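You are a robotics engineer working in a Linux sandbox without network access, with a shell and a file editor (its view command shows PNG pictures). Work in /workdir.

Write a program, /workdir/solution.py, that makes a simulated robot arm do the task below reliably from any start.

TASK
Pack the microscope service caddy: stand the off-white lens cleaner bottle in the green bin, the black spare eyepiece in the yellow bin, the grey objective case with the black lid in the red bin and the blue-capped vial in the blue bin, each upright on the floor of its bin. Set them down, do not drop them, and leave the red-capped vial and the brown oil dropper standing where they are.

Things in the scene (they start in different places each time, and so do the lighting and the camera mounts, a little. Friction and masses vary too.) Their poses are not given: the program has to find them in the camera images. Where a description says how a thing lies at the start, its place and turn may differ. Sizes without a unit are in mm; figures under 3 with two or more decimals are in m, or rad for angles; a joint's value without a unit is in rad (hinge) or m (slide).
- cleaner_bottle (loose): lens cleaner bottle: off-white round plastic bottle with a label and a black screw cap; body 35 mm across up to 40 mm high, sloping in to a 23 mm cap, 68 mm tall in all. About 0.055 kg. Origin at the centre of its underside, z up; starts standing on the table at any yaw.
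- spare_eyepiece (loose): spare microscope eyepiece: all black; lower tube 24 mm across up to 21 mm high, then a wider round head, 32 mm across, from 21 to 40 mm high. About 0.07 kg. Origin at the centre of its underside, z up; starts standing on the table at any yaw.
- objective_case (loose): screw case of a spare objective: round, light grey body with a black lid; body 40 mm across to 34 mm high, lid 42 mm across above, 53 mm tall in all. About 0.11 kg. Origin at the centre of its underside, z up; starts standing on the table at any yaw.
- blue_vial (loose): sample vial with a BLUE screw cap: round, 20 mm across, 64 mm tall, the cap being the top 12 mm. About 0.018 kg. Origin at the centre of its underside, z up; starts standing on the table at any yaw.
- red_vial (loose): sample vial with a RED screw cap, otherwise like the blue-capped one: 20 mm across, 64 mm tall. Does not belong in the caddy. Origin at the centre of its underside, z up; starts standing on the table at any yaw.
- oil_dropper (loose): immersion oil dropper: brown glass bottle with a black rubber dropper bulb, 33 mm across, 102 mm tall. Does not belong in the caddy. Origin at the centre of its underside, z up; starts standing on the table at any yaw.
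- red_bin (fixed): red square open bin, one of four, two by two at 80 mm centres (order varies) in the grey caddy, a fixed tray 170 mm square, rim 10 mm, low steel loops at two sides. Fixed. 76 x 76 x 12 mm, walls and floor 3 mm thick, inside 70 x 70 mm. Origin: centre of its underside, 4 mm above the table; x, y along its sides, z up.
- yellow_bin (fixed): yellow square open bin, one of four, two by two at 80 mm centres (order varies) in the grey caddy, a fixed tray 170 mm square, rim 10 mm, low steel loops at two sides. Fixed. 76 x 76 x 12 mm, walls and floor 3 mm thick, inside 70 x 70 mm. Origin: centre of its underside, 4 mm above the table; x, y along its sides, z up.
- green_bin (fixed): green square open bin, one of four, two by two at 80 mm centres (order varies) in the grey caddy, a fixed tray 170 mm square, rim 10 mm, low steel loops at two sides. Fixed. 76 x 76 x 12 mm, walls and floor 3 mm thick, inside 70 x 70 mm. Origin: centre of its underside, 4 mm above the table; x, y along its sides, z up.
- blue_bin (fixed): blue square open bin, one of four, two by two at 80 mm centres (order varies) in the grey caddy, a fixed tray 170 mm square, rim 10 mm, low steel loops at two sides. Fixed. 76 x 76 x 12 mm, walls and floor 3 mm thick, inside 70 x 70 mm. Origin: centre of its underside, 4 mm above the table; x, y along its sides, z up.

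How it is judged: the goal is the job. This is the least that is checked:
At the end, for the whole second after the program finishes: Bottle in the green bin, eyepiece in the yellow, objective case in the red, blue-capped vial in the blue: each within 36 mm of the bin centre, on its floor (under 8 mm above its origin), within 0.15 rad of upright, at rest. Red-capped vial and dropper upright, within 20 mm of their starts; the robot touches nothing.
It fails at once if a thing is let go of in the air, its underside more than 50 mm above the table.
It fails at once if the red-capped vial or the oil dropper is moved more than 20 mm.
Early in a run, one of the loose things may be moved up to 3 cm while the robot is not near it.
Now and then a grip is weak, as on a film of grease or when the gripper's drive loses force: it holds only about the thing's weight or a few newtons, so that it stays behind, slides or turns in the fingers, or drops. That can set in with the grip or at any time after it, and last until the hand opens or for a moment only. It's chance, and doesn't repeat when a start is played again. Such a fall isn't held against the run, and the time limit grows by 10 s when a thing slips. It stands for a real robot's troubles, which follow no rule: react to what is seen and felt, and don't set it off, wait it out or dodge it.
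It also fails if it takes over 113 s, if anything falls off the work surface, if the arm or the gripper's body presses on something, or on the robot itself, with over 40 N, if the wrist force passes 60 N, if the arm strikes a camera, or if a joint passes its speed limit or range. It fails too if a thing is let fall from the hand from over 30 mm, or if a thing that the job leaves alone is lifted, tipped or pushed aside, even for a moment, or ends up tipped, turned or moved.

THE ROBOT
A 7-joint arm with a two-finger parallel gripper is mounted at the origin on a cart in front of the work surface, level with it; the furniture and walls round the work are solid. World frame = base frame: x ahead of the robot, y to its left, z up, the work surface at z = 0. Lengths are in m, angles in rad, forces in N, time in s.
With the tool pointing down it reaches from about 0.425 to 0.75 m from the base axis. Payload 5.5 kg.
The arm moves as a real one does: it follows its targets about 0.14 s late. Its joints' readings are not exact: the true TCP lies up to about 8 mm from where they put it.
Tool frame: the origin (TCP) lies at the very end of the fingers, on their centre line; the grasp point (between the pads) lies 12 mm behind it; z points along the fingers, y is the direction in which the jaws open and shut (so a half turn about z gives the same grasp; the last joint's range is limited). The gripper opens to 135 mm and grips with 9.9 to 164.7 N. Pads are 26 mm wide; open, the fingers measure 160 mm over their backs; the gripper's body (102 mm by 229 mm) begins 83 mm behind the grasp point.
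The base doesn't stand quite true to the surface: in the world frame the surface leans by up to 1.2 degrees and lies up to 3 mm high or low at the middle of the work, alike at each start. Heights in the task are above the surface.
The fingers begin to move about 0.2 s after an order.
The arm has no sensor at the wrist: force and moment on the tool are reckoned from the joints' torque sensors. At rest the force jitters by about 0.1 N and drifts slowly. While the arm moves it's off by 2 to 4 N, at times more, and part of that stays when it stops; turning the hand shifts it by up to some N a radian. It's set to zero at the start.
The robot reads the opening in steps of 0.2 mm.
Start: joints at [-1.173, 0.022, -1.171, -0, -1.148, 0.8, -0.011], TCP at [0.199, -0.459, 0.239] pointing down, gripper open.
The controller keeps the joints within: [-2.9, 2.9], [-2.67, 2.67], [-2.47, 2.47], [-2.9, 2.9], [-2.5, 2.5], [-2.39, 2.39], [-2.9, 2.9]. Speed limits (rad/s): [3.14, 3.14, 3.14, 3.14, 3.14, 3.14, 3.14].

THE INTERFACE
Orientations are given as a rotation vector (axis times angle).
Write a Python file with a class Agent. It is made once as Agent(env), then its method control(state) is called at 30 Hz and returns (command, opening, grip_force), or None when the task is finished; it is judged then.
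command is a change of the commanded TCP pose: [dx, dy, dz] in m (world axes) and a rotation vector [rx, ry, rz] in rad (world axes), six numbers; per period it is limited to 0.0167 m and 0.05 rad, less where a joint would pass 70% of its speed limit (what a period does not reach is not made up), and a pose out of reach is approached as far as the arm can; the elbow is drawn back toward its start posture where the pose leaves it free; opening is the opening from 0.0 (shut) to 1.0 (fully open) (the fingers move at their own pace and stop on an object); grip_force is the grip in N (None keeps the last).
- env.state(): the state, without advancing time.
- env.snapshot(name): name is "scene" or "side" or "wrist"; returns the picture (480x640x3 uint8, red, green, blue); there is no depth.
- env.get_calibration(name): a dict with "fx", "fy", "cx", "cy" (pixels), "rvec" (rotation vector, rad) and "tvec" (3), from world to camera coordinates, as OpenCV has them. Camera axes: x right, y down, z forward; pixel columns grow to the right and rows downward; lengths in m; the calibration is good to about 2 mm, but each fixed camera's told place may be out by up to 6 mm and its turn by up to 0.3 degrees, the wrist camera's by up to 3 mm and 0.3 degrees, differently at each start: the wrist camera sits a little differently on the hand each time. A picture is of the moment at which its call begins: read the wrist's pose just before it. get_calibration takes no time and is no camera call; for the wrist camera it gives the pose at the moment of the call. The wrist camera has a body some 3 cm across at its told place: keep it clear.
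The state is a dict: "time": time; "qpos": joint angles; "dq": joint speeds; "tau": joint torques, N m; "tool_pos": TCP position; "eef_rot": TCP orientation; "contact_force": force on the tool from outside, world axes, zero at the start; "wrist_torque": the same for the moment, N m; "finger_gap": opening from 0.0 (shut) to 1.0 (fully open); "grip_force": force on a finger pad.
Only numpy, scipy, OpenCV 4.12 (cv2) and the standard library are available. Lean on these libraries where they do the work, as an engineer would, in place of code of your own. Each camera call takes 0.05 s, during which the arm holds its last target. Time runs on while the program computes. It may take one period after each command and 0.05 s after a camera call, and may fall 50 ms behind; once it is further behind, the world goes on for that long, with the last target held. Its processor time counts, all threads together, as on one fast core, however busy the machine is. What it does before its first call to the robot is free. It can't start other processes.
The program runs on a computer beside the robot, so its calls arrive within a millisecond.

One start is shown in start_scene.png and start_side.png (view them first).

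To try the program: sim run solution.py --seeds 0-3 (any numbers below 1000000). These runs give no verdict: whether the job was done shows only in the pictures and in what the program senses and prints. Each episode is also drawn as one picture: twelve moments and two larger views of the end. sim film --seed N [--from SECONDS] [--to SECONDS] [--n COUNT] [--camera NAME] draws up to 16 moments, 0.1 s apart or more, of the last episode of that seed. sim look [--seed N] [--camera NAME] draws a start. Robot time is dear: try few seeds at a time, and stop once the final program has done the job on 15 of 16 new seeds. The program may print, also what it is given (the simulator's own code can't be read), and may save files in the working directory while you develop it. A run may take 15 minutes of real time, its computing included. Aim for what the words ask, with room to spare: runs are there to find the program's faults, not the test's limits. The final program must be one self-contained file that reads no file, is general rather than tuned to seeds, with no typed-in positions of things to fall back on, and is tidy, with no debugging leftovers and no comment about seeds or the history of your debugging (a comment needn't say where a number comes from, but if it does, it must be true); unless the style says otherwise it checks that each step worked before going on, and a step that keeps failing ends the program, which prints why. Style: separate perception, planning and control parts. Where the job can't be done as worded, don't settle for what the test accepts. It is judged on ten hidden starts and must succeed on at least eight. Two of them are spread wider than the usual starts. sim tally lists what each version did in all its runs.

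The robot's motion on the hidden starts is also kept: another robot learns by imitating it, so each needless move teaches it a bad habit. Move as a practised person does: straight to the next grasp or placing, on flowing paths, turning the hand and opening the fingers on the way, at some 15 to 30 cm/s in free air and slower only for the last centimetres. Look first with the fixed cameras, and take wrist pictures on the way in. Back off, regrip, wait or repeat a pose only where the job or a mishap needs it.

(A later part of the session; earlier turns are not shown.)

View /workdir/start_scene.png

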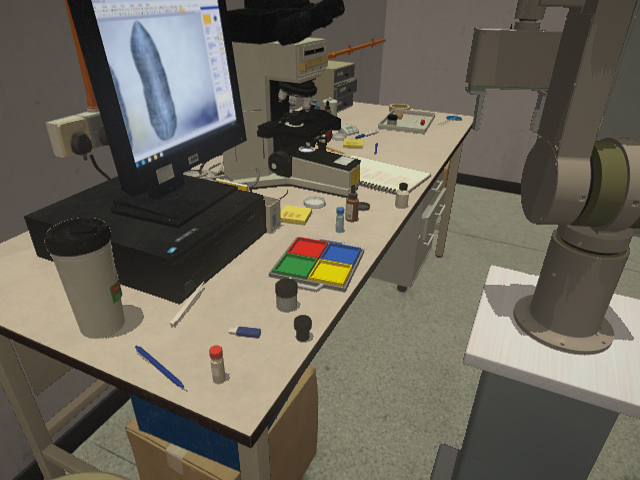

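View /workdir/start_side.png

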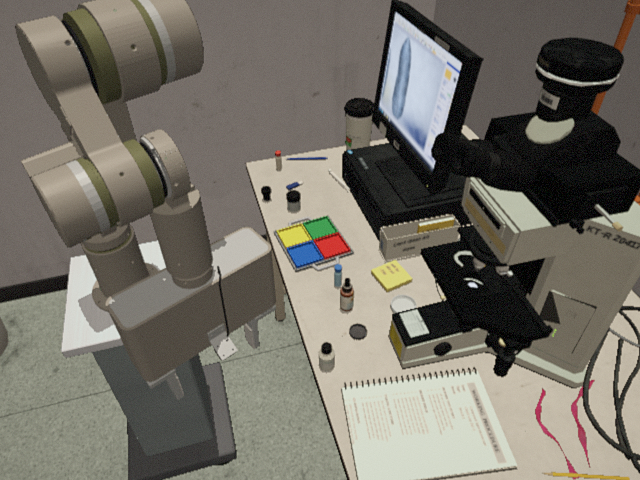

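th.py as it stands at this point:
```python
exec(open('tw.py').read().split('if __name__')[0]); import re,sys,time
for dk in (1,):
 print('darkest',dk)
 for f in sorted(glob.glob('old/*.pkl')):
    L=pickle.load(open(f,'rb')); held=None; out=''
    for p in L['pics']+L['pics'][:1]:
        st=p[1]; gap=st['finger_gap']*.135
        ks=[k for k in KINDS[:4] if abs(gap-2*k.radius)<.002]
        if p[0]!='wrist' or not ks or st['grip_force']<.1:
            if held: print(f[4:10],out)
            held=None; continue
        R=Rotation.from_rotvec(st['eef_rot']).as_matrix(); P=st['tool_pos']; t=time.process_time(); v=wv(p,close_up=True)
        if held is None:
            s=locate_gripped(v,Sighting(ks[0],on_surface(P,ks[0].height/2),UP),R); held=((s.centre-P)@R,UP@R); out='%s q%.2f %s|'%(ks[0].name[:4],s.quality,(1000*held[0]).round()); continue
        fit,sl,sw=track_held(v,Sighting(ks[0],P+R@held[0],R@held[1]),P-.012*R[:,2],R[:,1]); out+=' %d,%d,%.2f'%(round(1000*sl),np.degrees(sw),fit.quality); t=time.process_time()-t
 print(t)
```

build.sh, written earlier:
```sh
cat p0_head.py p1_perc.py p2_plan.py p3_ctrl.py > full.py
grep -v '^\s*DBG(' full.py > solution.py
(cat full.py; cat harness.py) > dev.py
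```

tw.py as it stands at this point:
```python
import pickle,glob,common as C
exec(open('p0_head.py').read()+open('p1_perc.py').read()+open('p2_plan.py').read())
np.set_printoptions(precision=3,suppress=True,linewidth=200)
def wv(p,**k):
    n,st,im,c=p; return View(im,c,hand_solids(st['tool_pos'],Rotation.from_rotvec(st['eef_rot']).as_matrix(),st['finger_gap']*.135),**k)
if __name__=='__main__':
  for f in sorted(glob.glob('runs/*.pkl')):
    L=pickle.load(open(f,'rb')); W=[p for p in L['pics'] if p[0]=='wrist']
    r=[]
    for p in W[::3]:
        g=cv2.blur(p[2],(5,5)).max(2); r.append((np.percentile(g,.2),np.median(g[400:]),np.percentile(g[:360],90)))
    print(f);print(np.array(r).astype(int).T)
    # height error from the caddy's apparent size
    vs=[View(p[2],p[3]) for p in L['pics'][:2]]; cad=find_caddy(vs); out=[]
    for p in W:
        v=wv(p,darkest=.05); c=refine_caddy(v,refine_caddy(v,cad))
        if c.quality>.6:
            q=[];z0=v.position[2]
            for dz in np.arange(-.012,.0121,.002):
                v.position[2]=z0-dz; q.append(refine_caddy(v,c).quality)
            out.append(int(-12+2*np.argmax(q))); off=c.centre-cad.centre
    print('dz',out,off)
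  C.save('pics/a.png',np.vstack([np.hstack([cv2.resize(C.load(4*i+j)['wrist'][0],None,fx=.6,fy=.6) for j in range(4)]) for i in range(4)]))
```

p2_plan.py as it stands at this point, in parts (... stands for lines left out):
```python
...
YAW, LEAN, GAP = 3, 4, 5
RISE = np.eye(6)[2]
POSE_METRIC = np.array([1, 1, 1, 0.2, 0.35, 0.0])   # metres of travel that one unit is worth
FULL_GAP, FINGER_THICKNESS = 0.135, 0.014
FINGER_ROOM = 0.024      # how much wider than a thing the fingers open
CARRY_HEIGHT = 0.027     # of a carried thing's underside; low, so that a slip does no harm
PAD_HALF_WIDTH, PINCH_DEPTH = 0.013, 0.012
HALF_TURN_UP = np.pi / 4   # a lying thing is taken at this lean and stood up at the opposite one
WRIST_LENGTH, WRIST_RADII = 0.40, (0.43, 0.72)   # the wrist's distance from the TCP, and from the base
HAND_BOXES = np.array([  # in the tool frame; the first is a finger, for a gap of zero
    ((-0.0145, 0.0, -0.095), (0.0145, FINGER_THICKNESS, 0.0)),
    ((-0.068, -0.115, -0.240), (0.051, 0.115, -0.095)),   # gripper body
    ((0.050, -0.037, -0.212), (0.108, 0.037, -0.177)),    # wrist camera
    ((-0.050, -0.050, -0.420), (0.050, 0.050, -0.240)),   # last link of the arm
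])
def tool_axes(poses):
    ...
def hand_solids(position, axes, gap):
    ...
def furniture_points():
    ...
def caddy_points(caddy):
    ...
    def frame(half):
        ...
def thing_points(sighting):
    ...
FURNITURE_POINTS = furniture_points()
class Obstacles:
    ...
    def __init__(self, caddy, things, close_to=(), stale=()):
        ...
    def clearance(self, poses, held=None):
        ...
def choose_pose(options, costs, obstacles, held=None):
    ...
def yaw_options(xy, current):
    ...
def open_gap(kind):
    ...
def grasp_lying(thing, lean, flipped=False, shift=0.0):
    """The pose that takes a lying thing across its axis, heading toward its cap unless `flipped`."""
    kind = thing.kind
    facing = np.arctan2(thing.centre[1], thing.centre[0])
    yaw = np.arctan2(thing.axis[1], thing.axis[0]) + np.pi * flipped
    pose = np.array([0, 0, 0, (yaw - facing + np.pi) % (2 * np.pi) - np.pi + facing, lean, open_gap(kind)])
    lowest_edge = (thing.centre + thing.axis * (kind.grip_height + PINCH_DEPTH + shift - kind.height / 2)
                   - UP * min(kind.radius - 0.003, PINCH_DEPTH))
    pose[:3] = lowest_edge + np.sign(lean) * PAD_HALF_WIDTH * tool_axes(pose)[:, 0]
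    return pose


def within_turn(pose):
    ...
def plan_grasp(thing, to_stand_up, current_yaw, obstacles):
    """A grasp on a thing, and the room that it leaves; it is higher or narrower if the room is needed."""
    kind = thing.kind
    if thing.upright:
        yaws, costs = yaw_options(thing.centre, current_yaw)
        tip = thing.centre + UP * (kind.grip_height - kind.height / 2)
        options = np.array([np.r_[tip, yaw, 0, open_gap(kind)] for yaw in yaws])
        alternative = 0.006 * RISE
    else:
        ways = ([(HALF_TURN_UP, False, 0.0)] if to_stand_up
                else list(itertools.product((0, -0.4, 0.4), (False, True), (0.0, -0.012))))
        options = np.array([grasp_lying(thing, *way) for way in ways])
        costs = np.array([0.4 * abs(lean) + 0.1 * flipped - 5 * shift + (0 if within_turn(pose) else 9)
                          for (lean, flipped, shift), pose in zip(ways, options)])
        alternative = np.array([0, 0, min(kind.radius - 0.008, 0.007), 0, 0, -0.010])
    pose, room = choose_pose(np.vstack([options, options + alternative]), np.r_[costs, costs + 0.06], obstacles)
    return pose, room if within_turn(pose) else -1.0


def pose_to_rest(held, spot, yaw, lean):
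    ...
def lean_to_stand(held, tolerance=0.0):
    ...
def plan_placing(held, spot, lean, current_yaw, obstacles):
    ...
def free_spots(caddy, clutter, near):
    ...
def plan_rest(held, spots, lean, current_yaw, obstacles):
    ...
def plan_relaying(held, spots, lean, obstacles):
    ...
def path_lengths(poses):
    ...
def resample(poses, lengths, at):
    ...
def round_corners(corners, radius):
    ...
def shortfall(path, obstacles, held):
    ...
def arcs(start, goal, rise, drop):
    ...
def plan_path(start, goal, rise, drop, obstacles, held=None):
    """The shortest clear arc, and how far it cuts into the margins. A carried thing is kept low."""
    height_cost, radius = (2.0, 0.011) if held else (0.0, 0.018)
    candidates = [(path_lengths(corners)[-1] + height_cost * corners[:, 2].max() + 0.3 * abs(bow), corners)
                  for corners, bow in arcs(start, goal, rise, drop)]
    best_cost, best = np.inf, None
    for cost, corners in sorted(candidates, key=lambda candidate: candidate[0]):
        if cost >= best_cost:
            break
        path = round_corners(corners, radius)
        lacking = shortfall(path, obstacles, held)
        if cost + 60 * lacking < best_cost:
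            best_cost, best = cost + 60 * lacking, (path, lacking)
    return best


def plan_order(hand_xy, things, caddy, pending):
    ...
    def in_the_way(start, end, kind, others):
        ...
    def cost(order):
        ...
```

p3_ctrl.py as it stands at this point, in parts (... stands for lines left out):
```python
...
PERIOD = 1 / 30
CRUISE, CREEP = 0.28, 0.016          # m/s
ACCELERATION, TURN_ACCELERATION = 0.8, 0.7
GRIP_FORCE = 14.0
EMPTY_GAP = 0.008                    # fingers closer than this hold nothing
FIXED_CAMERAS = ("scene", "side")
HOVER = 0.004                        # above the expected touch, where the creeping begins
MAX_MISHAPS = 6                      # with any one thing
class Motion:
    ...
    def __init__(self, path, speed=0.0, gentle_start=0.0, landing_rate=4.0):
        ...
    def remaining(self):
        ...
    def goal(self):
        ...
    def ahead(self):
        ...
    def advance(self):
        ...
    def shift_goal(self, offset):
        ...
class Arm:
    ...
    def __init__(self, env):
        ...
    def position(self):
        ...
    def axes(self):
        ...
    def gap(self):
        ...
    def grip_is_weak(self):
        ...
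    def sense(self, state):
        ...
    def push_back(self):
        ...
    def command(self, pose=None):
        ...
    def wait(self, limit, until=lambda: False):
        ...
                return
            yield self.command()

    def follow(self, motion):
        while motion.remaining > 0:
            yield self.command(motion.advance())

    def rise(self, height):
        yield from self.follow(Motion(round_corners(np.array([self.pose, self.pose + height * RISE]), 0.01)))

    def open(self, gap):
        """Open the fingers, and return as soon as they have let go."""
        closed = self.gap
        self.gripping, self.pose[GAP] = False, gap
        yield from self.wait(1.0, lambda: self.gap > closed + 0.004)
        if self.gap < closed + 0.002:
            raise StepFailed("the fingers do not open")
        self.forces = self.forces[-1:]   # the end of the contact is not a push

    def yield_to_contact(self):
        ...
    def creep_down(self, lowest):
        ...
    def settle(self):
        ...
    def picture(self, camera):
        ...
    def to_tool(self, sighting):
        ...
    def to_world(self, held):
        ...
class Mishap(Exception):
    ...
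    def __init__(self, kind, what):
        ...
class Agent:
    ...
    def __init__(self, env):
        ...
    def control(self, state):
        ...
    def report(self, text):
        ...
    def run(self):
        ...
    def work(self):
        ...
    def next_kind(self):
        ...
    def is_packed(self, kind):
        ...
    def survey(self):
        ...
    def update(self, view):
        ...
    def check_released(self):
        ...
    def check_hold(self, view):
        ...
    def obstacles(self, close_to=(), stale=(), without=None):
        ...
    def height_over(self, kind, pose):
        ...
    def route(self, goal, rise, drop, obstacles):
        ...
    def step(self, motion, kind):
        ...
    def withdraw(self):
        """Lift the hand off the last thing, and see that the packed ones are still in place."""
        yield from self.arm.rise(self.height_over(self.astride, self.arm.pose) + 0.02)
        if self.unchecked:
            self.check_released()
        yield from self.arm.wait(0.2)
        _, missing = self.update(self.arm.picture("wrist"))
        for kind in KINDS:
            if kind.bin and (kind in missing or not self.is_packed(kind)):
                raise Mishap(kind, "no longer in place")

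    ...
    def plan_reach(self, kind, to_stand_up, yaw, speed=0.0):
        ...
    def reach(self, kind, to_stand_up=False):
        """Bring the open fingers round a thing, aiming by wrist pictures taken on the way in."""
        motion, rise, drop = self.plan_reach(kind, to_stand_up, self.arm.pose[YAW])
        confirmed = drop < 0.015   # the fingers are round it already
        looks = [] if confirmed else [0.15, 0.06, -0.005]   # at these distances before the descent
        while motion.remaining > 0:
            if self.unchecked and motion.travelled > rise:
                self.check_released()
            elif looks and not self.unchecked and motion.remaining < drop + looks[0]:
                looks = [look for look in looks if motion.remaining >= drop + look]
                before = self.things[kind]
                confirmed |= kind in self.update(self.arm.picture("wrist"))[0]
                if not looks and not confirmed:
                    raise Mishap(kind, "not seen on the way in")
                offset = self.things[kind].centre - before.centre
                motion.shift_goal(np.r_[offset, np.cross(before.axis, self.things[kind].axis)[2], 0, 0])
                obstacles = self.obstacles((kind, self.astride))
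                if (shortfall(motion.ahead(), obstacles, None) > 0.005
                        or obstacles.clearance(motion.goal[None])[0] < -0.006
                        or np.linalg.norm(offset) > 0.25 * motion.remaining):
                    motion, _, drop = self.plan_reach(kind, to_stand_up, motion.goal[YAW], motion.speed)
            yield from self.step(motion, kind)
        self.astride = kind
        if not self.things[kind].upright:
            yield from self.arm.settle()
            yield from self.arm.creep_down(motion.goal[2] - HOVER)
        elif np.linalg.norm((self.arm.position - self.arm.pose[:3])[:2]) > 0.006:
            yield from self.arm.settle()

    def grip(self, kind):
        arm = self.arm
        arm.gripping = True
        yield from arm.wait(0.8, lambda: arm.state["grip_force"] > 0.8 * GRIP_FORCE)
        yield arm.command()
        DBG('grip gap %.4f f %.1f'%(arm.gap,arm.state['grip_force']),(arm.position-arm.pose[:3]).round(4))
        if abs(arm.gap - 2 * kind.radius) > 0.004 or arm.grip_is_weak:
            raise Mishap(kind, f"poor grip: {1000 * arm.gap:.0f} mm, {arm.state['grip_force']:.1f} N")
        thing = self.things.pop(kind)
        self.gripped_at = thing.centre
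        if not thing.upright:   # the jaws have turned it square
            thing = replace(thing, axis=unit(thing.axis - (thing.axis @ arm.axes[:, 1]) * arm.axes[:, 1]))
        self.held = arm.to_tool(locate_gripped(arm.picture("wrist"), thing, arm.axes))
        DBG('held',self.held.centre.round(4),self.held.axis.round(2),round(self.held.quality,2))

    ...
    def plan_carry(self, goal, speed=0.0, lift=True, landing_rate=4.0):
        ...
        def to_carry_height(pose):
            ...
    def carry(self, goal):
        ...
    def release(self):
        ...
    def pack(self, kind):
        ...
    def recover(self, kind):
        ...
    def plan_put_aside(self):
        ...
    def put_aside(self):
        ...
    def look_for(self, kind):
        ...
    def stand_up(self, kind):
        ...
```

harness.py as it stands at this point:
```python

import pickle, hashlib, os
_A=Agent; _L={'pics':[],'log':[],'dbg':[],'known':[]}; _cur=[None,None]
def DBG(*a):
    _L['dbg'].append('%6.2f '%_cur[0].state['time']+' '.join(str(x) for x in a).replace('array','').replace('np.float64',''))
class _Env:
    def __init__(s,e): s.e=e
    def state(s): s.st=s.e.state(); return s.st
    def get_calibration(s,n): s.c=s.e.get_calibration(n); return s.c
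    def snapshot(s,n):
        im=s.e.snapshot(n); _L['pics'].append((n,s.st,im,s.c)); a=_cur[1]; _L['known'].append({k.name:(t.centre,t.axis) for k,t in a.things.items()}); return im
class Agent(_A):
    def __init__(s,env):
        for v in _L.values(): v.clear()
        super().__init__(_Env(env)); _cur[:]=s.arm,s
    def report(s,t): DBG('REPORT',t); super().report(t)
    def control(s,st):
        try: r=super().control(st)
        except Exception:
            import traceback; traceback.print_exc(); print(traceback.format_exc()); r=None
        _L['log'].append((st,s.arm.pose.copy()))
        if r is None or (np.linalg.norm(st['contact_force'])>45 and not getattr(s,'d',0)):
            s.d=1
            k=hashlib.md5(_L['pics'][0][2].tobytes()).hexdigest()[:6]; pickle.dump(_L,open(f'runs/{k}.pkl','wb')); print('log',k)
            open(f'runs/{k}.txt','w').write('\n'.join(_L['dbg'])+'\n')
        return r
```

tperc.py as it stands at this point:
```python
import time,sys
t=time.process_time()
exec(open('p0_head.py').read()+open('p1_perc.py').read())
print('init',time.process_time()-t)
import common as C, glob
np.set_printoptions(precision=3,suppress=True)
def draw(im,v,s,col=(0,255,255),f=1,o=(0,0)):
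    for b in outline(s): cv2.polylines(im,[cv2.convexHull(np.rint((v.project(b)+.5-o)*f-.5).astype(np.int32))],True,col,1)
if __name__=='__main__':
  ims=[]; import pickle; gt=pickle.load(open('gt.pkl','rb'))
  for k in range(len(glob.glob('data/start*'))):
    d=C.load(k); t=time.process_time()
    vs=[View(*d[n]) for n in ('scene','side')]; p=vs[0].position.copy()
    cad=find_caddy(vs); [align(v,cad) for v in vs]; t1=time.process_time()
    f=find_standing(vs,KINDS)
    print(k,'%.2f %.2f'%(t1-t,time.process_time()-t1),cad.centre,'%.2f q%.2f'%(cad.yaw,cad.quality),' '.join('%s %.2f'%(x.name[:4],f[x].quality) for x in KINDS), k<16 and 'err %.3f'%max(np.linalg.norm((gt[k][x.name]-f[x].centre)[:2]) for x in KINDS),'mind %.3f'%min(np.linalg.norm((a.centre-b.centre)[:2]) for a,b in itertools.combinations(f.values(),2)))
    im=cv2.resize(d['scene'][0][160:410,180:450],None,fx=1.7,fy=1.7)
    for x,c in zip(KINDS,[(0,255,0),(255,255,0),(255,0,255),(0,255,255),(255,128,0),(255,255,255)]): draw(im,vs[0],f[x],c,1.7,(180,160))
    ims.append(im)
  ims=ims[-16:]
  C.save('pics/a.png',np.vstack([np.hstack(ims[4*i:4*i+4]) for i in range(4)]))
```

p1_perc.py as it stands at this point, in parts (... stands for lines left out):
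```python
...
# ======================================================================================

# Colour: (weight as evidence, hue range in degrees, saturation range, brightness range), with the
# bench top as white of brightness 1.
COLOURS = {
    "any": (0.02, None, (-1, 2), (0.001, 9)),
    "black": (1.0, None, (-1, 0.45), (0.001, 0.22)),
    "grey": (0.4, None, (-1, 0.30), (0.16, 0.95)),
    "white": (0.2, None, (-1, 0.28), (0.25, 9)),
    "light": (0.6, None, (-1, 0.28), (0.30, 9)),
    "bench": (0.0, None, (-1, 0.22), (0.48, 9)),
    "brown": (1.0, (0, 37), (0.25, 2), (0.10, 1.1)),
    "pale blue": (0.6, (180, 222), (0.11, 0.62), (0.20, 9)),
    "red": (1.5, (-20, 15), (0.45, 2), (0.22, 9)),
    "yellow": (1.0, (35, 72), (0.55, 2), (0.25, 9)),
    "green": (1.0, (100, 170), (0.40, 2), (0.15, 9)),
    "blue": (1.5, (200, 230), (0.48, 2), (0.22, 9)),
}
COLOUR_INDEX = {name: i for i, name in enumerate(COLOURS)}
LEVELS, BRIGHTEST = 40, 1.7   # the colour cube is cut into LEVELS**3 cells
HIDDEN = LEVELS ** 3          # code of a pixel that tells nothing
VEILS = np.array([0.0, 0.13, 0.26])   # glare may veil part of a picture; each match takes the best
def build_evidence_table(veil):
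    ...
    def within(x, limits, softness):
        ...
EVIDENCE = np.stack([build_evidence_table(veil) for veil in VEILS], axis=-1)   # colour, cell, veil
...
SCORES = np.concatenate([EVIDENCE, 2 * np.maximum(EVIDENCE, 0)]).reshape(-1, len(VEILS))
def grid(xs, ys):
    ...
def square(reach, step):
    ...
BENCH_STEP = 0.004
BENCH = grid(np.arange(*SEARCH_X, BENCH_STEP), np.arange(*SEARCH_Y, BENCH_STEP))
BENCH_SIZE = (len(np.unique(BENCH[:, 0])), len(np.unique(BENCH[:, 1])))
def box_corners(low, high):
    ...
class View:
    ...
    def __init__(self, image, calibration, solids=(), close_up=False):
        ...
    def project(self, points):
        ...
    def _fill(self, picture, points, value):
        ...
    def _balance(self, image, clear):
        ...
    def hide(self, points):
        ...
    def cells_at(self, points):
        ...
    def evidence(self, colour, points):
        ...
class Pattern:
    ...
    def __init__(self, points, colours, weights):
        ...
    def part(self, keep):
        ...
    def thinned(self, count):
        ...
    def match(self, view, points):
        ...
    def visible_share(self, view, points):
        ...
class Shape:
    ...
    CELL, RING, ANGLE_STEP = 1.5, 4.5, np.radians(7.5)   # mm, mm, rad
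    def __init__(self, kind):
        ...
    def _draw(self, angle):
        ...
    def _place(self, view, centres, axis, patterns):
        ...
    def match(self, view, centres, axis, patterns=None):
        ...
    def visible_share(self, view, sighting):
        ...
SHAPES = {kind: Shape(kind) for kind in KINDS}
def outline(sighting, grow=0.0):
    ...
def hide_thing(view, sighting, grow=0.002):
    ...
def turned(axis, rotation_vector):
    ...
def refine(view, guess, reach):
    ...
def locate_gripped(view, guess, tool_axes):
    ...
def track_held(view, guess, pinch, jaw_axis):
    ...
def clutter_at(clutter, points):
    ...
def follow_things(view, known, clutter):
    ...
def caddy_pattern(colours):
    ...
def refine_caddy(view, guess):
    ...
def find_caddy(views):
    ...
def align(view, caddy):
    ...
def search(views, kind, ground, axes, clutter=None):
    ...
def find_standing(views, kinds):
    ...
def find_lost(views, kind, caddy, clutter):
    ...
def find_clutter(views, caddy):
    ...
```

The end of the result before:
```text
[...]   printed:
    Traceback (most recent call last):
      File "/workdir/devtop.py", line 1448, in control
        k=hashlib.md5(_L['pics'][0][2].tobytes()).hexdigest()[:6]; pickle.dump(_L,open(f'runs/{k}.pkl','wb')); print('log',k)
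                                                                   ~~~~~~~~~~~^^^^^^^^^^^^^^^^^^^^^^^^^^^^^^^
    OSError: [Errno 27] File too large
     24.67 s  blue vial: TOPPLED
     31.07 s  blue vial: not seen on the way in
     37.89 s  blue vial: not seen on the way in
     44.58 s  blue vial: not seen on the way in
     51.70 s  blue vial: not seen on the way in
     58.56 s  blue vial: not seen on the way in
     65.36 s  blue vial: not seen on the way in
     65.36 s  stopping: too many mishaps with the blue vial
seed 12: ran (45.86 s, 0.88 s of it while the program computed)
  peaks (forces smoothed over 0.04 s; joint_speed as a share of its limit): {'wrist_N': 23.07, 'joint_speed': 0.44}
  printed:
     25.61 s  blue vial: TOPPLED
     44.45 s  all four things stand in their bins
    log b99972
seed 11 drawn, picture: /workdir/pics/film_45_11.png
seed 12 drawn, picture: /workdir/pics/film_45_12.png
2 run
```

```bash
cd /workdir; awk '$1>25' runs/b99972.txt | grep -v -E 'caddy|seen \{\} $'| cut -c1-150; sim film --seed 12 --from 26 --to 41 --n 12 --camera side; sim film --seed 11 --from 24 --to 33 --n 12 --camera wrist
```

```text
 25.61 REPORT blue vial: TOPPLED
 25.61 route [0.492 0.34  0.14  0.7   0.    0.044] top 0.140 len 0.393 lack 0.0000
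 28.24 found [0.4506 0.311  0.0121] [-0.03  1.    0.  ] 0.77
 28.24 grasp room 0.0021
 28.24 route [0.451 0.308 0.018 1.6   0.785 0.044] top 0.140 len 0.371 lack 0.0000
 29.38 seen {'blue v': (([0.4516, 0.311 ]), (0.46)), 'oil dr': (([0.4495, 0.2339]), (0.64))} 
 29.76 seen {'blue v': (([0.4516, 0.313 ]), (0.64)), 'oil dr': (([0.4495, 0.2354]), (0.67))} 
 30.11 seen {'blue v': (([0.4511, 0.314 ]), (0.62)), 'oil dr': (([0.449 , 0.2359]), (0.66))} 
 31.12 touch -0.0004 cmd -0.0035 [ 0.2  0.2 -0.1]
 31.56 grip gap 0.0193 f 14.0 [ 0.0006 -0.0006 -0.0008]
 31.56 held [-0.0027 -0.0045 -0.0014] [-0.71  0.   -0.71] 0.78
 31.56 route [ 0.454  0.313  0.035 -0.28  -0.785  0.019] top 0.062 len 0.977 lack 0.0000
 32.02 hold -0.0000 0.00 q0.77/0.78
 32.02 seen {'oil dr': (([0.4485, 0.2359]), (0.71))} 
 32.40 hold -0.0000 0.00 q0.73/0.78
 32.40 seen {'oil dr': (([0.449 , 0.2359]), (0.7))} 
 32.78 hold -0.0000 0.00 q0.80/0.78
 32.78 seen {'oil dr': (([0.449 , 0.2364]), (0.66))} 
 33.17 hold -0.0015 0.00 q0.83/0.78
 33.17 seen {'oil dr': (([0.4495, 0.2354]), (0.69))} 
 33.55 hold -0.0000 0.00 q0.84/0.78
 33.55 seen {'oil dr': (([0.45  , 0.2354]), (0.7))} 
 33.93 hold -0.0000 0.00 q0.83/0.78
 33.93 seen {'oil dr': (([0.45  , 0.2354]), (0.66))} 
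 34.32 hold -0.0000 0.00 q0.84/0.78
 34.32 seen {'oil dr': (([0.4505, 0.2349]), (0.54))} 
 34.70 hold -0.0000 0.00 q0.83/0.78
 34.70 seen {'oil dr': (([0.4505, 0.2334]), (0.71))} 
 35.08 hold -0.0000 0.00 q0.83/0.78
 35.08 seen {'oil dr': (([0.4495, 0.2329]), (0.73))} 
 35.47 hold -0.0000 0.00 q0.83/0.78
 35.47 seen {'oil dr': (([0.4485, 0.2324]), (0.78))} 
 35.85 hold -0.0000 0.00 q0.83/0.78
 35.85 seen {'oil dr': (([0.448 , 0.2324]), (0.52))} 
 36.23 hold -0.0015 0.00 q0.83/0.78
 36.23 seen {'oil dr': (([0.4485, 0.2329]), (0.5))} 
 36.62 hold -0.0000 0.00 q0.84/0.78
 36.62 seen {'oil dr': (([0.448 , 0.2339]), (0.52))} 
 37.90 touch 0.0071 cmd 0.0041 [ 1.  -0.   7.2]
 38.40 released blue vial 0.52 [ 0.0085 -0.0005  0.    ]
 38.40 grasp room 0.0006
 38.40 route [ 0.463  0.307  0.028 -0.28   0.     0.044] top 0.044 len 0.282 lack 0.0000
 40.35 grip gap 0.0193 f 14.0 [ 0.0002 -0.0003  0.0006]
 40.35 held [ 0.0049 -0.0024 -0.0054] [-0.  0. -1.] 0.78
 40.35 route [ 0.501  0.046  0.041 -0.28   0.     0.019] top 0.057 len 0.314 lack 0.0000
 40.83 hold -0.0000 0.00 q0.80/0.78
 40.83 seen {'oil dr': (([0.448 , 0.2324]), (0.63))} 
 41.22 hold 0.0015 0.00 q0.82/0.78
 41.22 seen {'oil dr': (([0.4475, 0.2334]), (0.77))} 
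 41.60 hold -0.0000 0.00 q0.82/0.78
 41.60 seen {'oil dr': (([0.448 , 0.2339]), (0.77))} 
 41.98 hold 0.0015 0.00 q0.81/0.78
 41.98 seen {'oil dr': (([0.4485, 0.2349]), (0.81)), 'object': (([ 0.4883, -0.0381]), (0.5))} 
 43.17 touch 0.0045 cmd -0.0007 [-0.6  0.7  8. ]
 44.20 released blue vial 0.56 [-0.001   0.0005  0.    ]
 44.45 seen {'blue v': (([0.4962, 0.0454]), (0.57)), 'object': (([ 0.4883, -0.0366]), (0.85)), 'oil dr': (([0.4495, 0.2349]), (0.7)), 'spare ': (([0.5
 44.45 REPORT all four things stand in their bins
picture: /workdir/pics/part_1_12.png
picture: /workdir/pics/part_2_11.png
```

View /workdir/pics/part_1_12.png

View /workdir/pics/part_2_11.png

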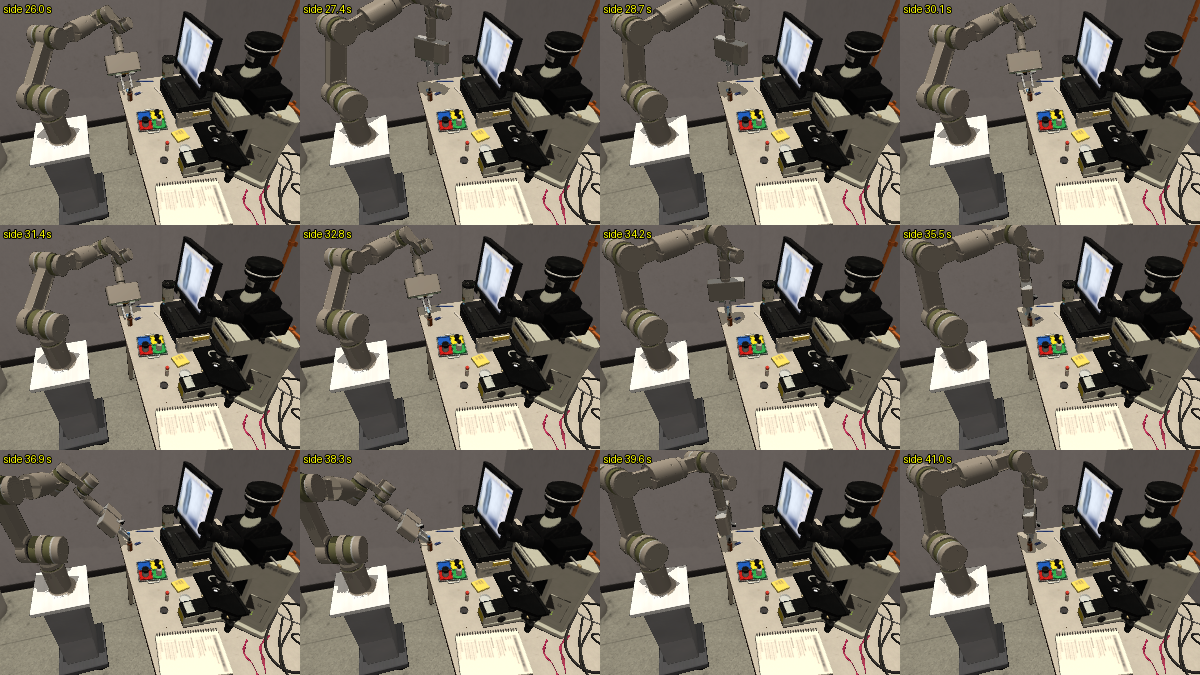

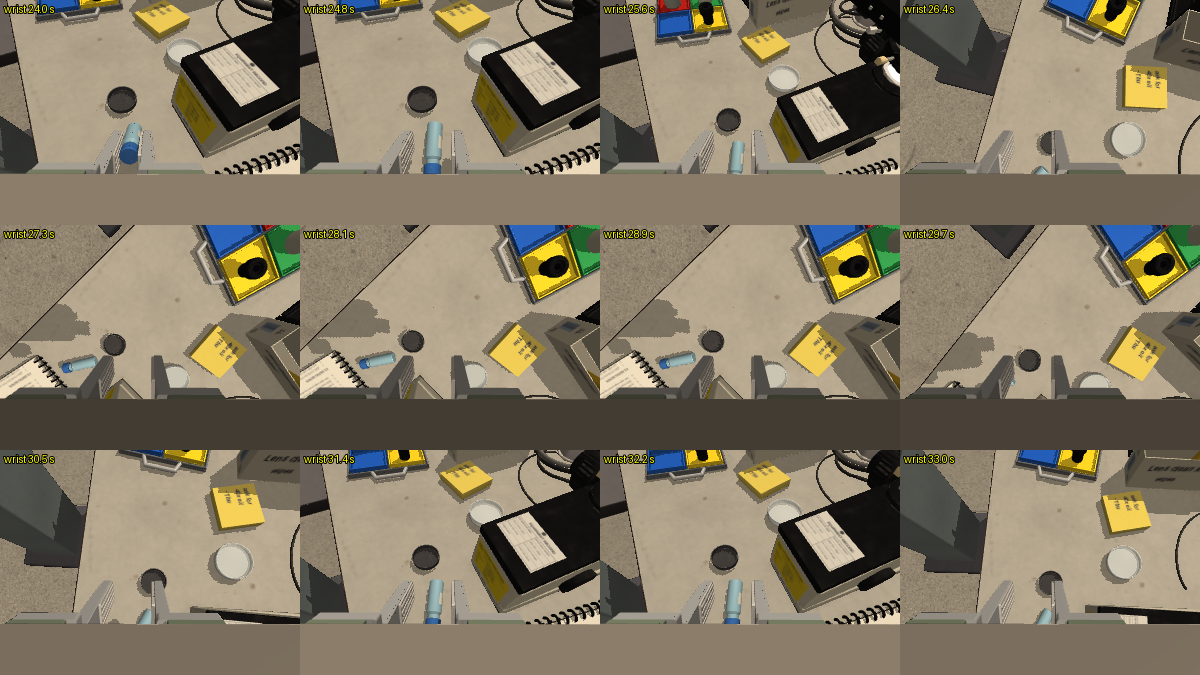

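```bash
cd /workdir; python3 - <<'E'
s=open('p2_plan.py').read()
s=s.replace('''        if cost + 60 * lacking < best_cost:
            best_cost, best = cost + 60 * lacking, (path, lacking)''','''        cost += 60 * max(lacking - 0.002, 0)
        if cost < best_cost:
            best_cost, best = cost, (path, lacking)''')
open('p2_plan.py','w').write(s)
s=open('p3_ctrl.py').read()
s=s.replace('''        confirmed = drop < 0.015   # the fingers are round it already
        looks = [] if confirmed else [0.15, 0.06, -0.005]   # at these distances before the descent
''','''        round_it_already = drop < 0.015
        confirmed = round_it_already or not self.things[kind].upright   # a lying thing has just been sought out
        looks = [] if round_it_already else [0.15, 0.06, -0.005]        # at these distances before the descent
''')
s=s.replace('''        if not self.things[kind].upright:
            yield from self.arm.settle()
            yield from self.arm.creep_down(motion.goal[2] - HOVER)
        elif np.linalg.norm((self.arm.position - self.arm.pose[:3])[:2]) > 0.006:
            yield from self.arm.settle()
''','''        if not self.things[kind].upright:
            yield from self.close_in_on_lying(kind)
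        elif np.linalg.norm((self.arm.position - self.arm.pose[:3])[:2]) > 0.006:
            yield from self.arm.settle()

    def close_in_on_lying(self, kind):
        """Centre the jaws on a lying thing, which may have rolled, and feel for the bench."""
        arm = self.arm
        yield from arm.settle()
        fit = refine(arm.picture("wrist"), self.things[kind], 0.012)
        DBG('close in',round(fit.quality,2),(fit.centre-self.things[kind].centre).round(4))
        if fit.quality < 0.3:
            raise Mishap(kind, "it is not between the fingers")
        self.things[kind], jaw_axis = fit, arm.axes[:, 1]
        aside = (fit.centre - arm.position) @ jaw_axis
        if abs(aside) > 0.005:
            yield from arm.move_by(aside * jaw_axis)
        yield from arm.creep_down(arm.pose[2] - HOVER)
''')
s=s.replace('''    def rise(self, height):
        yield from self.follow(Motion(round_corners(np.array([self.pose, self.pose + height * RISE]), 0.01)))''','''    def move_by(self, offset):
        goal = self.pose + np.r_[offset, 0, 0, 0]
        yield from self.follow(Motion(round_corners(np.array([self.pose, goal]), 0.01)))''').replace("self.arm.rise(self.height_over(self.astride, self.arm.pose) + 0.02)","self.arm.move_by(UP * (self.height_over(self.astride, self.arm.pose) + 0.02))")
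open('p3_ctrl.py','w').write(s)
s=open('harness.py').read().replace("pickle.dump(_L,","pickle.dump({**_L,'pics':_L['pics'][:2]+_L['pics'][2:][-90:],'known':_L['known'][:2]+_L['known'][2:][-90:]},")
open('harness.py','w').write(s)
E
cat > topple.py <<'E'

# development only: lay one thing down before the job to exercise the recovery
_B=Agent
class Agent(_B):
    def __init__(s,env):
        super().__init__(env); s.first=True
    def pack(s,kind):
        if s.first and kind.name in NAMES:
            s.first=False; arm=s.arm
            yield from s.reach(kind); yield from s.grip(kind)
            goal=plan_rest(s.held,free_spots(s.caddy,s.clutter,arm.position),0.85,arm.pose[YAW],s.obstacles())
            yield from s.carry(goal); yield from s.release(); yield from arm.wait(.6)
            s.unchecked=None; s.astride=None
            yield from s.recover(kind)
            if not s.things[kind].upright:
                yield from s.reach(kind); yield from s.grip(kind)
                goal=plan_rest(s.held,free_spots(s.caddy,s.clutter,arm.position),0.,0.,s.obstacles())
                yield from s.carry(goal); yield from s.release(); yield from arm.wait(.3)
                s.unchecked=None; s.astride=None
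            raise Mishap(kind,'TOPPLED')
        yield from super().pack(kind)
E
rm -f runs/4aa081.pkl; sh build.sh; for p in "11 blue vial" "13 cleaner bottle" "14 spare eyepiece" "15 objective case"; do s=${p%% *}; (cat dev.py; echo "NAMES=('${p#* }',)"; cat topple.py) > devtop.py; sim run devtop.py --seeds $s; done | tee out.txt
```

```text
seed 11: ran (48.68 s, 1.11 s of it while the program computed)
  peaks (forces smoothed over 0.04 s; joint_speed as a share of its limit): {'wrist_N': 23.19, 'joint_speed': 0.57}
  printed:
     32.92 s  blue vial: the grip is failing: 19 mm, 7.7 N
     47.33 s  all four things stand in their bins
    log 4aa081
seed 11 drawn, picture: /workdir/pics/film_46_11.png
1 run
seed 13: stopped at 56.88 s: the program stopped with an error, or used up its computing time (56.88 s, 1.42 s of it while the program computed)
  peaks (forces smoothed over 0.04 s; joint_speed as a share of its limit): {'wrist_N': 23.97, 'joint_speed': 0.44}
  printed:
    Traceback (most recent call last):
      File "/workdir/devtop.py", line 1464, in control
        k=hashlib.md5(_L['pics'][0][2].tobytes()).hexdigest()[:6]; pickle.dump({**_L,'pics':_L['pics'][:2]+_L['pics'][2:][-90:],'known':_L['known'][:2]+_L['known'][2:][-90:]},open(f'runs/{k}.pkl','wb')); print('log',k)
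                                                                   ~~~~~~~~~~~^^^^^^^^^^^^^^^^^^^^^^^^^^^^^^^^^^^^^^^^^^^^^^^^^^^^^^^^^^^^^^^^^^^^^^^^^^^^^^^^^^^^^^^^^^^^^^^^^^^^^^^^^^^^^^^^^^^^^^^^^^^^
    OSError: [Errno 27] File too large
     16.68 s  cleaner bottle: TOPPLED
     56.83 s  all four things stand in their bins
seed 13 drawn, picture: /workdir/pics/film_47_13.png
1 run
seed 14: ran (22.89 s, 0.66 s of it while the program computed)
  peaks (forces smoothed over 0.04 s; joint_speed as a share of its limit): {'wrist_N': 29.23, 'joint_speed': 0.41}
  printed:
      2.98 s  blue vial: the grip is failing: 19 mm, 5.7 N
     20.59 s  spare eyepiece: poor grip: 54 mm, 10.1 N
     21.59 s  stopping: the fingers do not open
    log 31a57d
seed 14 drawn, picture: /workdir/pics/film_48_14.png
1 run
seed 15: stopped at 64.47 s: the program stopped with an error, or used up its computing time (64.47 s, 4.92 s of it while the program computed)
  peaks (forces smoothed over 0.04 s; joint_speed as a share of its limit): {'wrist_N': 22.59, 'joint_speed': 0.45}
  printed:
    Traceback (most recent call last):
      File "/workdir/devtop.py", line 1464, in control
        k=hashlib.md5(_L['pics'][0][2].tobytes()).hexdigest()[:6]; pickle.dump({**_L,'pics':_L['pics'][:2]+_L['pics'][2:][-90:],'known':_L['known'][:2]+_L['known'][2:][-90:]},open(f'runs/{k}.pkl','wb')); print('log',k)
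                                                                   ~~~~~~~~~~~^^^^^^^^^^^^^^^^^^^^^^^^^^^^^^^^^^^^^^^^^^^^^^^^^^^^^^^^^^^^^^^^^^^^^^^^^^^^^^^^^^^^^^^^^^^^^^^^^^^^^^^^^^^^^^^^^^^^^^^^^^^^
    OSError: [Errno 27] File too large
      9.58 s  cleaner bottle: the grip is failing: 34 mm, 5.8 N
     31.93 s  objective case: it is not between the fingers
     37.37 s  objective case: it is not between the fingers
     42.74 s  objective case: it is not between the fingers
     48.15 s  objective case: it is not between the fingers
     53.61 s  objective case: it is not between the fingers
     58.98 s  objective case: it is not between the fingers
     64.42 s  objective case: it is not between the fingers
     64.42 s  stopping: too many mishaps with the objective case
seed 15 drawn, picture: /workdir/pics/film_49_15.png
1 run
```

```bash
cd /workdir; python3 - <<'E'
s=open('harness.py').read().replace("[-90:]","[-62:]"); open('harness.py','w').write(s)
E
ls -lat runs | head; awk '$1>16' runs/31a57d.txt | cut -c1-150; sim film --seed 15 --from 26 --to 34 --n 12 --camera wrist; sim film --seed 14 --from 17 --to 21.5 --n 12 --camera wrist; sim film --seed 13 --from 16 --to 42 --n 16 --camera scene
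```

View /workdir/pics/part_3_15.png

View /workdir/pics/part_4_14.png

View /workdir/pics/part_5_13.png

```text
total 627604
-rw-r--r-- 1 agent agent 67108864 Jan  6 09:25 d9201d.pkl
drwxr-xr-x 2 agent agent     4096 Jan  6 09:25 .
-rw-r--r-- 1 agent agent     3968 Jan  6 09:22 31a57d.txt
-rw-r--r-- 1 agent agent 28033139 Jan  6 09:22 31a57d.pkl
-rw-r--r-- 1 agent agent 67108864 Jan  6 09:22 4cd8c9.pkl
-rw-r--r-- 1 agent agent     7677 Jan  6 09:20 4aa081.txt
-rw-r--r-- 1 agent agent 65358324 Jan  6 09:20 4aa081.pkl
-rw-r--r-- 1 agent agent     8498 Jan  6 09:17 b99972.txt
-rw-r--r-- 1 agent agent 66235132 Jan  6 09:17 b99972.pkl
 17.90 found [0.4442 0.2371 0.0176] [ 0.21 -0.98  0.  ] 0.85
 17.90 grasp room 0.0028
 17.90 route [ 0.444  0.239  0.01  -1.356  0.     0.054] top 0.140 len 0.202 lack 0.0000
 18.59 seen {'spare ': (([0.4437, 0.2381]), (0.8)), 'object': (([0.5216, 0.2221]), (0.56)), 'cleane': (([0.5044, 0.3729]), (0.82))} 
 19.04 seen {'spare ': (([0.4427, 0.2366]), (0.79)), 'cleane': (([0.5034, 0.3724]), (0.84))} 
 19.36 seen {'cleane': (([0.5029, 0.3729]), (0.87)), 'spare ': (([0.4422, 0.2371]), (0.81)), 'object': (([0.5211, 0.2211]), (0.5))} 
 20.04 close in 0.78 [-0.0005  0.      0.    ]
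 20.52 touch -0.0002 cmd -0.0029 [-0.3  0.1 -0.1]
 20.59 grip gap 0.0539 f 10.1 [ 0.0002 -0.0004 -0.0005]
 20.59 REPORT spare eyepiece: poor grip: 54 mm, 10.1 N
 21.59 REPORT stopping: the fingers do not open
picture: /workdir/pics/part_3_15.png
picture: /workdir/pics/part_4_14.png
picture: /workdir/pics/part_5_13.png
```

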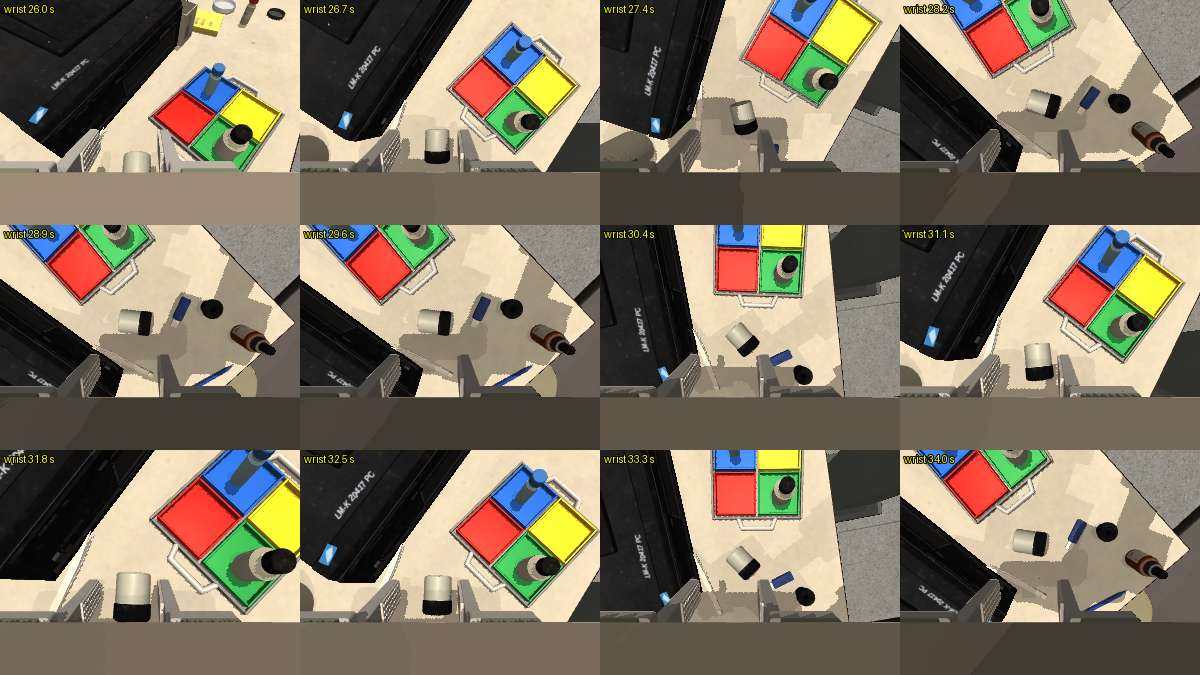

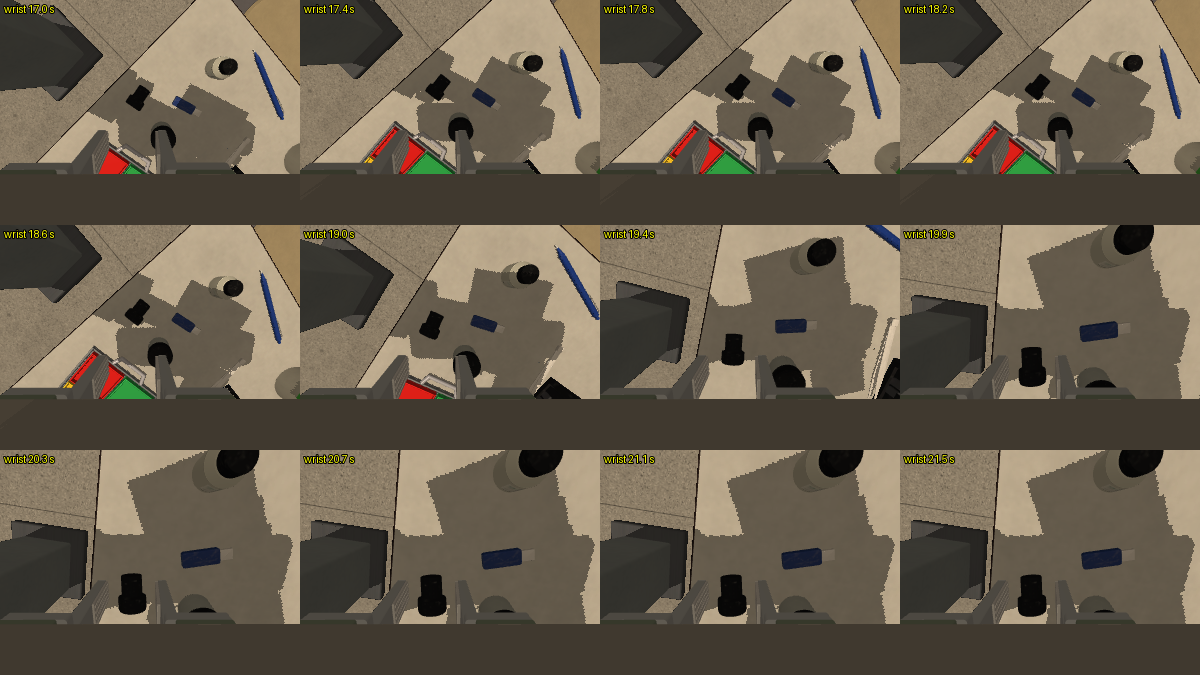

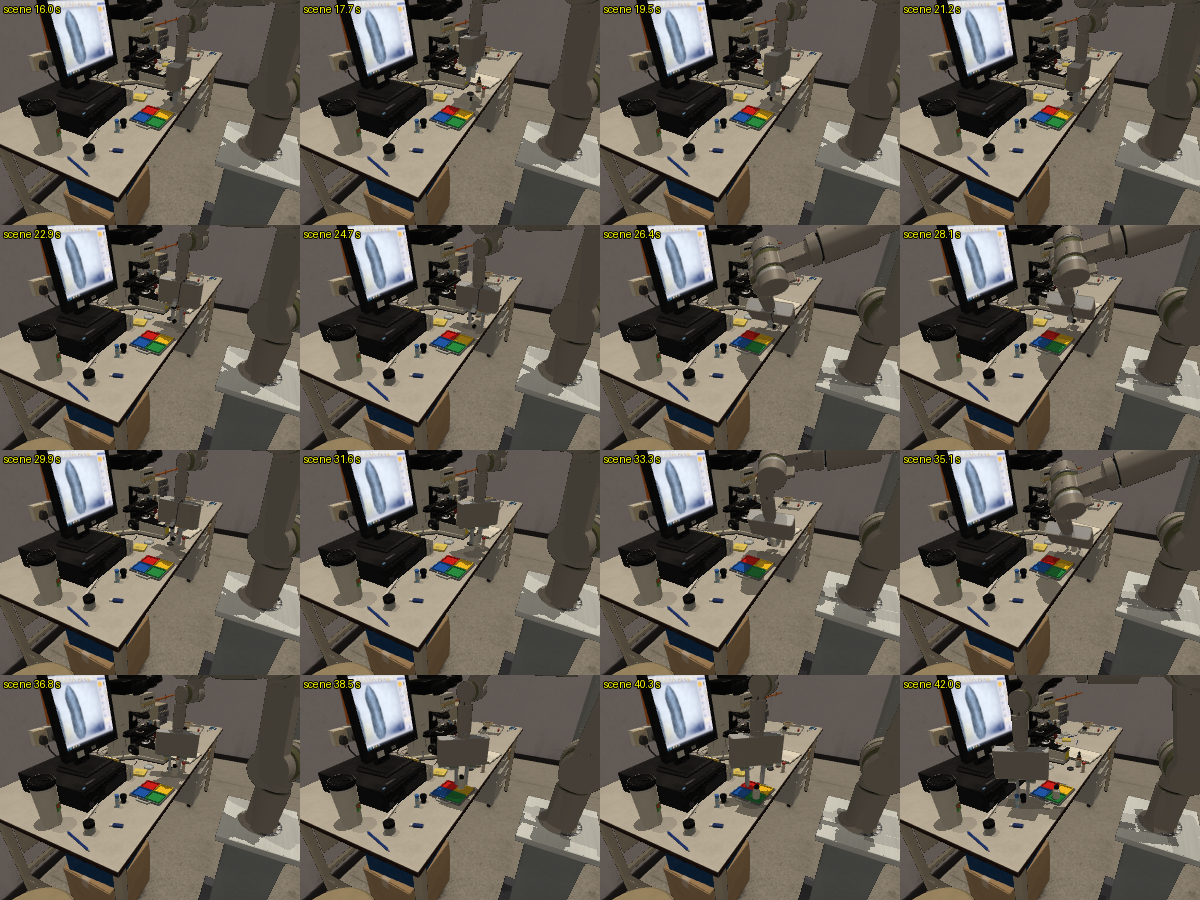

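```bash
cd /workdir; python3 - <<'E'
s=open('p1_perc.py').read()
s=s.replace("(-1, 0.30), (0.16, 0.95))","(-1, 0.30), (0.18, 9))")
open('p1_perc.py','w').write(s)
s=open('p2_plan.py').read()
s=s.replace("min(kind.radius - 0.003, PINCH_DEPTH)","min(kind.radius - 0.004, 0.010)").replace("min(kind.radius - 0.008, 0.007)","min(kind.radius - 0.009, 0.006)")
open('p2_plan.py','w').write(s)
s=open('p3_ctrl.py').read()
s=s.replace('''lambda: arm.state["grip_force"] > 0.8 * GRIP_FORCE)''','''lambda: arm.gap < 2 * kind.radius + 0.004 and not arm.grip_is_weak)''')
s=s.replace('''        closed = self.gap
''','''        loose = min(self.gap + 0.004, gap - 0.002)
''').replace("self.gap > closed + 0.004)","self.gap > loose)").replace("if self.gap < closed + 0.002:","if self.gap <= loose:")
s=s.replace('''        yield from arm.creep_down(arm.pose[2] - HOVER)
''','''        yield from arm.creep_down(arm.pose[2] - HOVER)
        yield arm.command(arm.pose + 0.001 * RISE)   # so that the fingertips do not drag
''')
open('p3_ctrl.py','w').write(s)
E
rm runs/d9201d.pkl runs/4cd8c9.pkl; sh build.sh; OMP_NUM_THREADS=1 python3 tperc.py | cut -c1-150;  python3 th.py | cut -c1-120 | grep obje; for p in "14 spare eyepiece" "15 objective case"; do s=${p%% *}; (cat dev.py; echo "NAMES=('${p#* }',)"; cat topple.py) > devtop.py; sim run devtop.py --seeds $s; done | tee out.txt
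```

```text
init 1.8983618309999999
0 0.05 0.15 [0.499 0.04 ] -0.19 q0.85 clea 0.82 spar 0.75 obje 0.74 blue 0.63 red  0.74 oil  0.60 err 0.005 mind 0.069
1 0.05 0.11 [0.521 0.02 ] 0.17 q0.87 clea 0.55 spar 0.78 obje 0.75 blue 0.51 red  0.69 oil  0.63 err 0.004 mind 0.080
2 0.05 0.14 [0.522 0.062] -0.15 q0.87 clea 0.75 spar 0.75 obje 0.72 blue 0.58 red  0.69 oil  0.59 err 0.004 mind 0.067
3 0.05 0.15 [0.511 0.041] 0.04 q0.89 clea 0.74 spar 0.81 obje 0.81 blue 0.60 red  0.65 oil  0.63 err 0.004 mind 0.056
4 0.05 0.13 [ 0.51  -0.006] -0.16 q0.89 clea 0.77 spar 0.82 obje 0.81 blue 0.53 red  0.66 oil  0.62 err 0.003 mind 0.118
5 0.05 0.12 [0.515 0.107] -0.04 q0.86 clea 0.74 spar 0.78 obje 0.76 blue 0.60 red  0.65 oil  0.62 err 0.004 mind 0.086
6 0.05 0.15 [0.53  0.017] -0.08 q0.87 clea 0.65 spar 0.75 obje 0.73 blue 0.42 red  0.65 oil  0.63 err 0.004 mind 0.081
7 0.05 0.29 [ 0.489 -0.067] -0.11 q0.87 clea 0.61 spar 0.79 obje 0.81 blue 0.32 red  0.44 oil  0.40 err 0.007 mind 0.061
8 0.05 0.15 [ 0.526 -0.006] 0.12 q0.82 clea 0.81 spar 0.83 obje 0.71 blue 0.36 red  0.73 oil  0.61 err 0.003 mind 0.071
9 0.05 0.13 [0.508 0.037] -0.14 q0.88 clea 0.80 spar 0.80 obje 0.78 blue 0.68 red  0.71 oil  0.42 err 0.004 mind 0.067
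10 0.05 0.15 [0.508 0.026] 0.12 q0.89 clea 0.81 spar 0.76 obje 0.78 blue 0.55 red  0.66 oil  0.59 err 0.004 mind 0.055
11 0.05 0.12 [0.531 0.012] -0.17 q0.89 clea 0.80 spar 0.80 obje 0.79 blue 0.61 red  0.79 oil  0.64 err 0.004 mind 0.120
12 0.05 0.14 [ 0.523 -0.002] -0.12 q0.83 clea 0.73 spar 0.74 obje 0.76 blue 0.41 red  0.65 oil  0.54 err 0.004 mind 0.057
13 0.06 0.15 [0.525 0.059] 0.16 q0.88 clea 0.79 spar 0.79 obje 0.80 blue 0.59 red  0.70 oil  0.58 err 0.004 mind 0.077
14 0.05 0.15 [ 0.489 -0.005] -0.08 q0.88 clea 0.77 spar 0.75 obje 0.80 blue 0.48 red  0.64 oil  0.61 err 0.004 mind 0.066
15 0.06 0.17 [0.512 0.081] -0.19 q0.87 clea 0.73 spar 0.72 obje 0.76 blue 0.45 red  0.66 oil  0.57 err 0.005 mind 0.060
0297c9 obje q0.92 [ 1. -2. -6.]| 1,0,0.93 1,0,0.93 4,0,0.93 4,0,0.93 0,0,0.90 0,0,0.89
272533 obje q0.94 [ 1. -4. -7.]| 12,0,0.91 12,0,0.90 12,0,0.91 7,0,0.85 10,0,0.86 9,0,0.86
7248bd obje q0.95 [ 2. -1. -7.]| 0,0,0.95 0,0,0.96 0,0,0.97 0,0,0.95 0,0,0.95 0,0,0.94 0,0,0.93 0,0,0.94
85a556 obje q0.91 [ 1. -1. -6.]| -2,0,0.90 -2,0,0.90 -2,0,0.89
a7e921 obje q0.96 [ 1. -1. -7.]| 0,0,0.96 0,0,0.95 0,0,0.95 0,0,0.95 0,0,0.96 0,0,0.96 0,0,0.94
ed5c26 obje q0.96 [ 2. -2. -7.]| 0,0,0.96 0,0,0.95 0,0,0.94
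f17719 obje q0.89 [ 1. -1. -7.]| 1,0,0.90 1,0,0.90 1,0,0.89 0,0,0.85 1,0,0.90 0,0,0.85
seed 14: ran (53.57 s, 1.05 s of it while the program computed)
  peaks (forces smoothed over 0.04 s; joint_speed as a share of its limit): {'wrist_N': 23.03, 'joint_speed': 0.44}
  printed:
     21.57 s  spare eyepiece: TOPPLED
     52.22 s  all four things stand in their bins
    log 31a57d
seed 14 drawn, picture: /workdir/pics/film_50_14.png
1 run
seed 15: ran (64.95 s, 3.93 s of it while the program computed)
  peaks (forces smoothed over 0.04 s; joint_speed as a share of its limit): {'wrist_N': 20.42, 'joint_speed': 0.45}
  printed:
     36.32 s  objective case: TOPPLED
     63.54 s  all four things stand in their bins
    log d9201d
seed 15 drawn, picture: /workdir/pics/film_51_15.png
1 run
```

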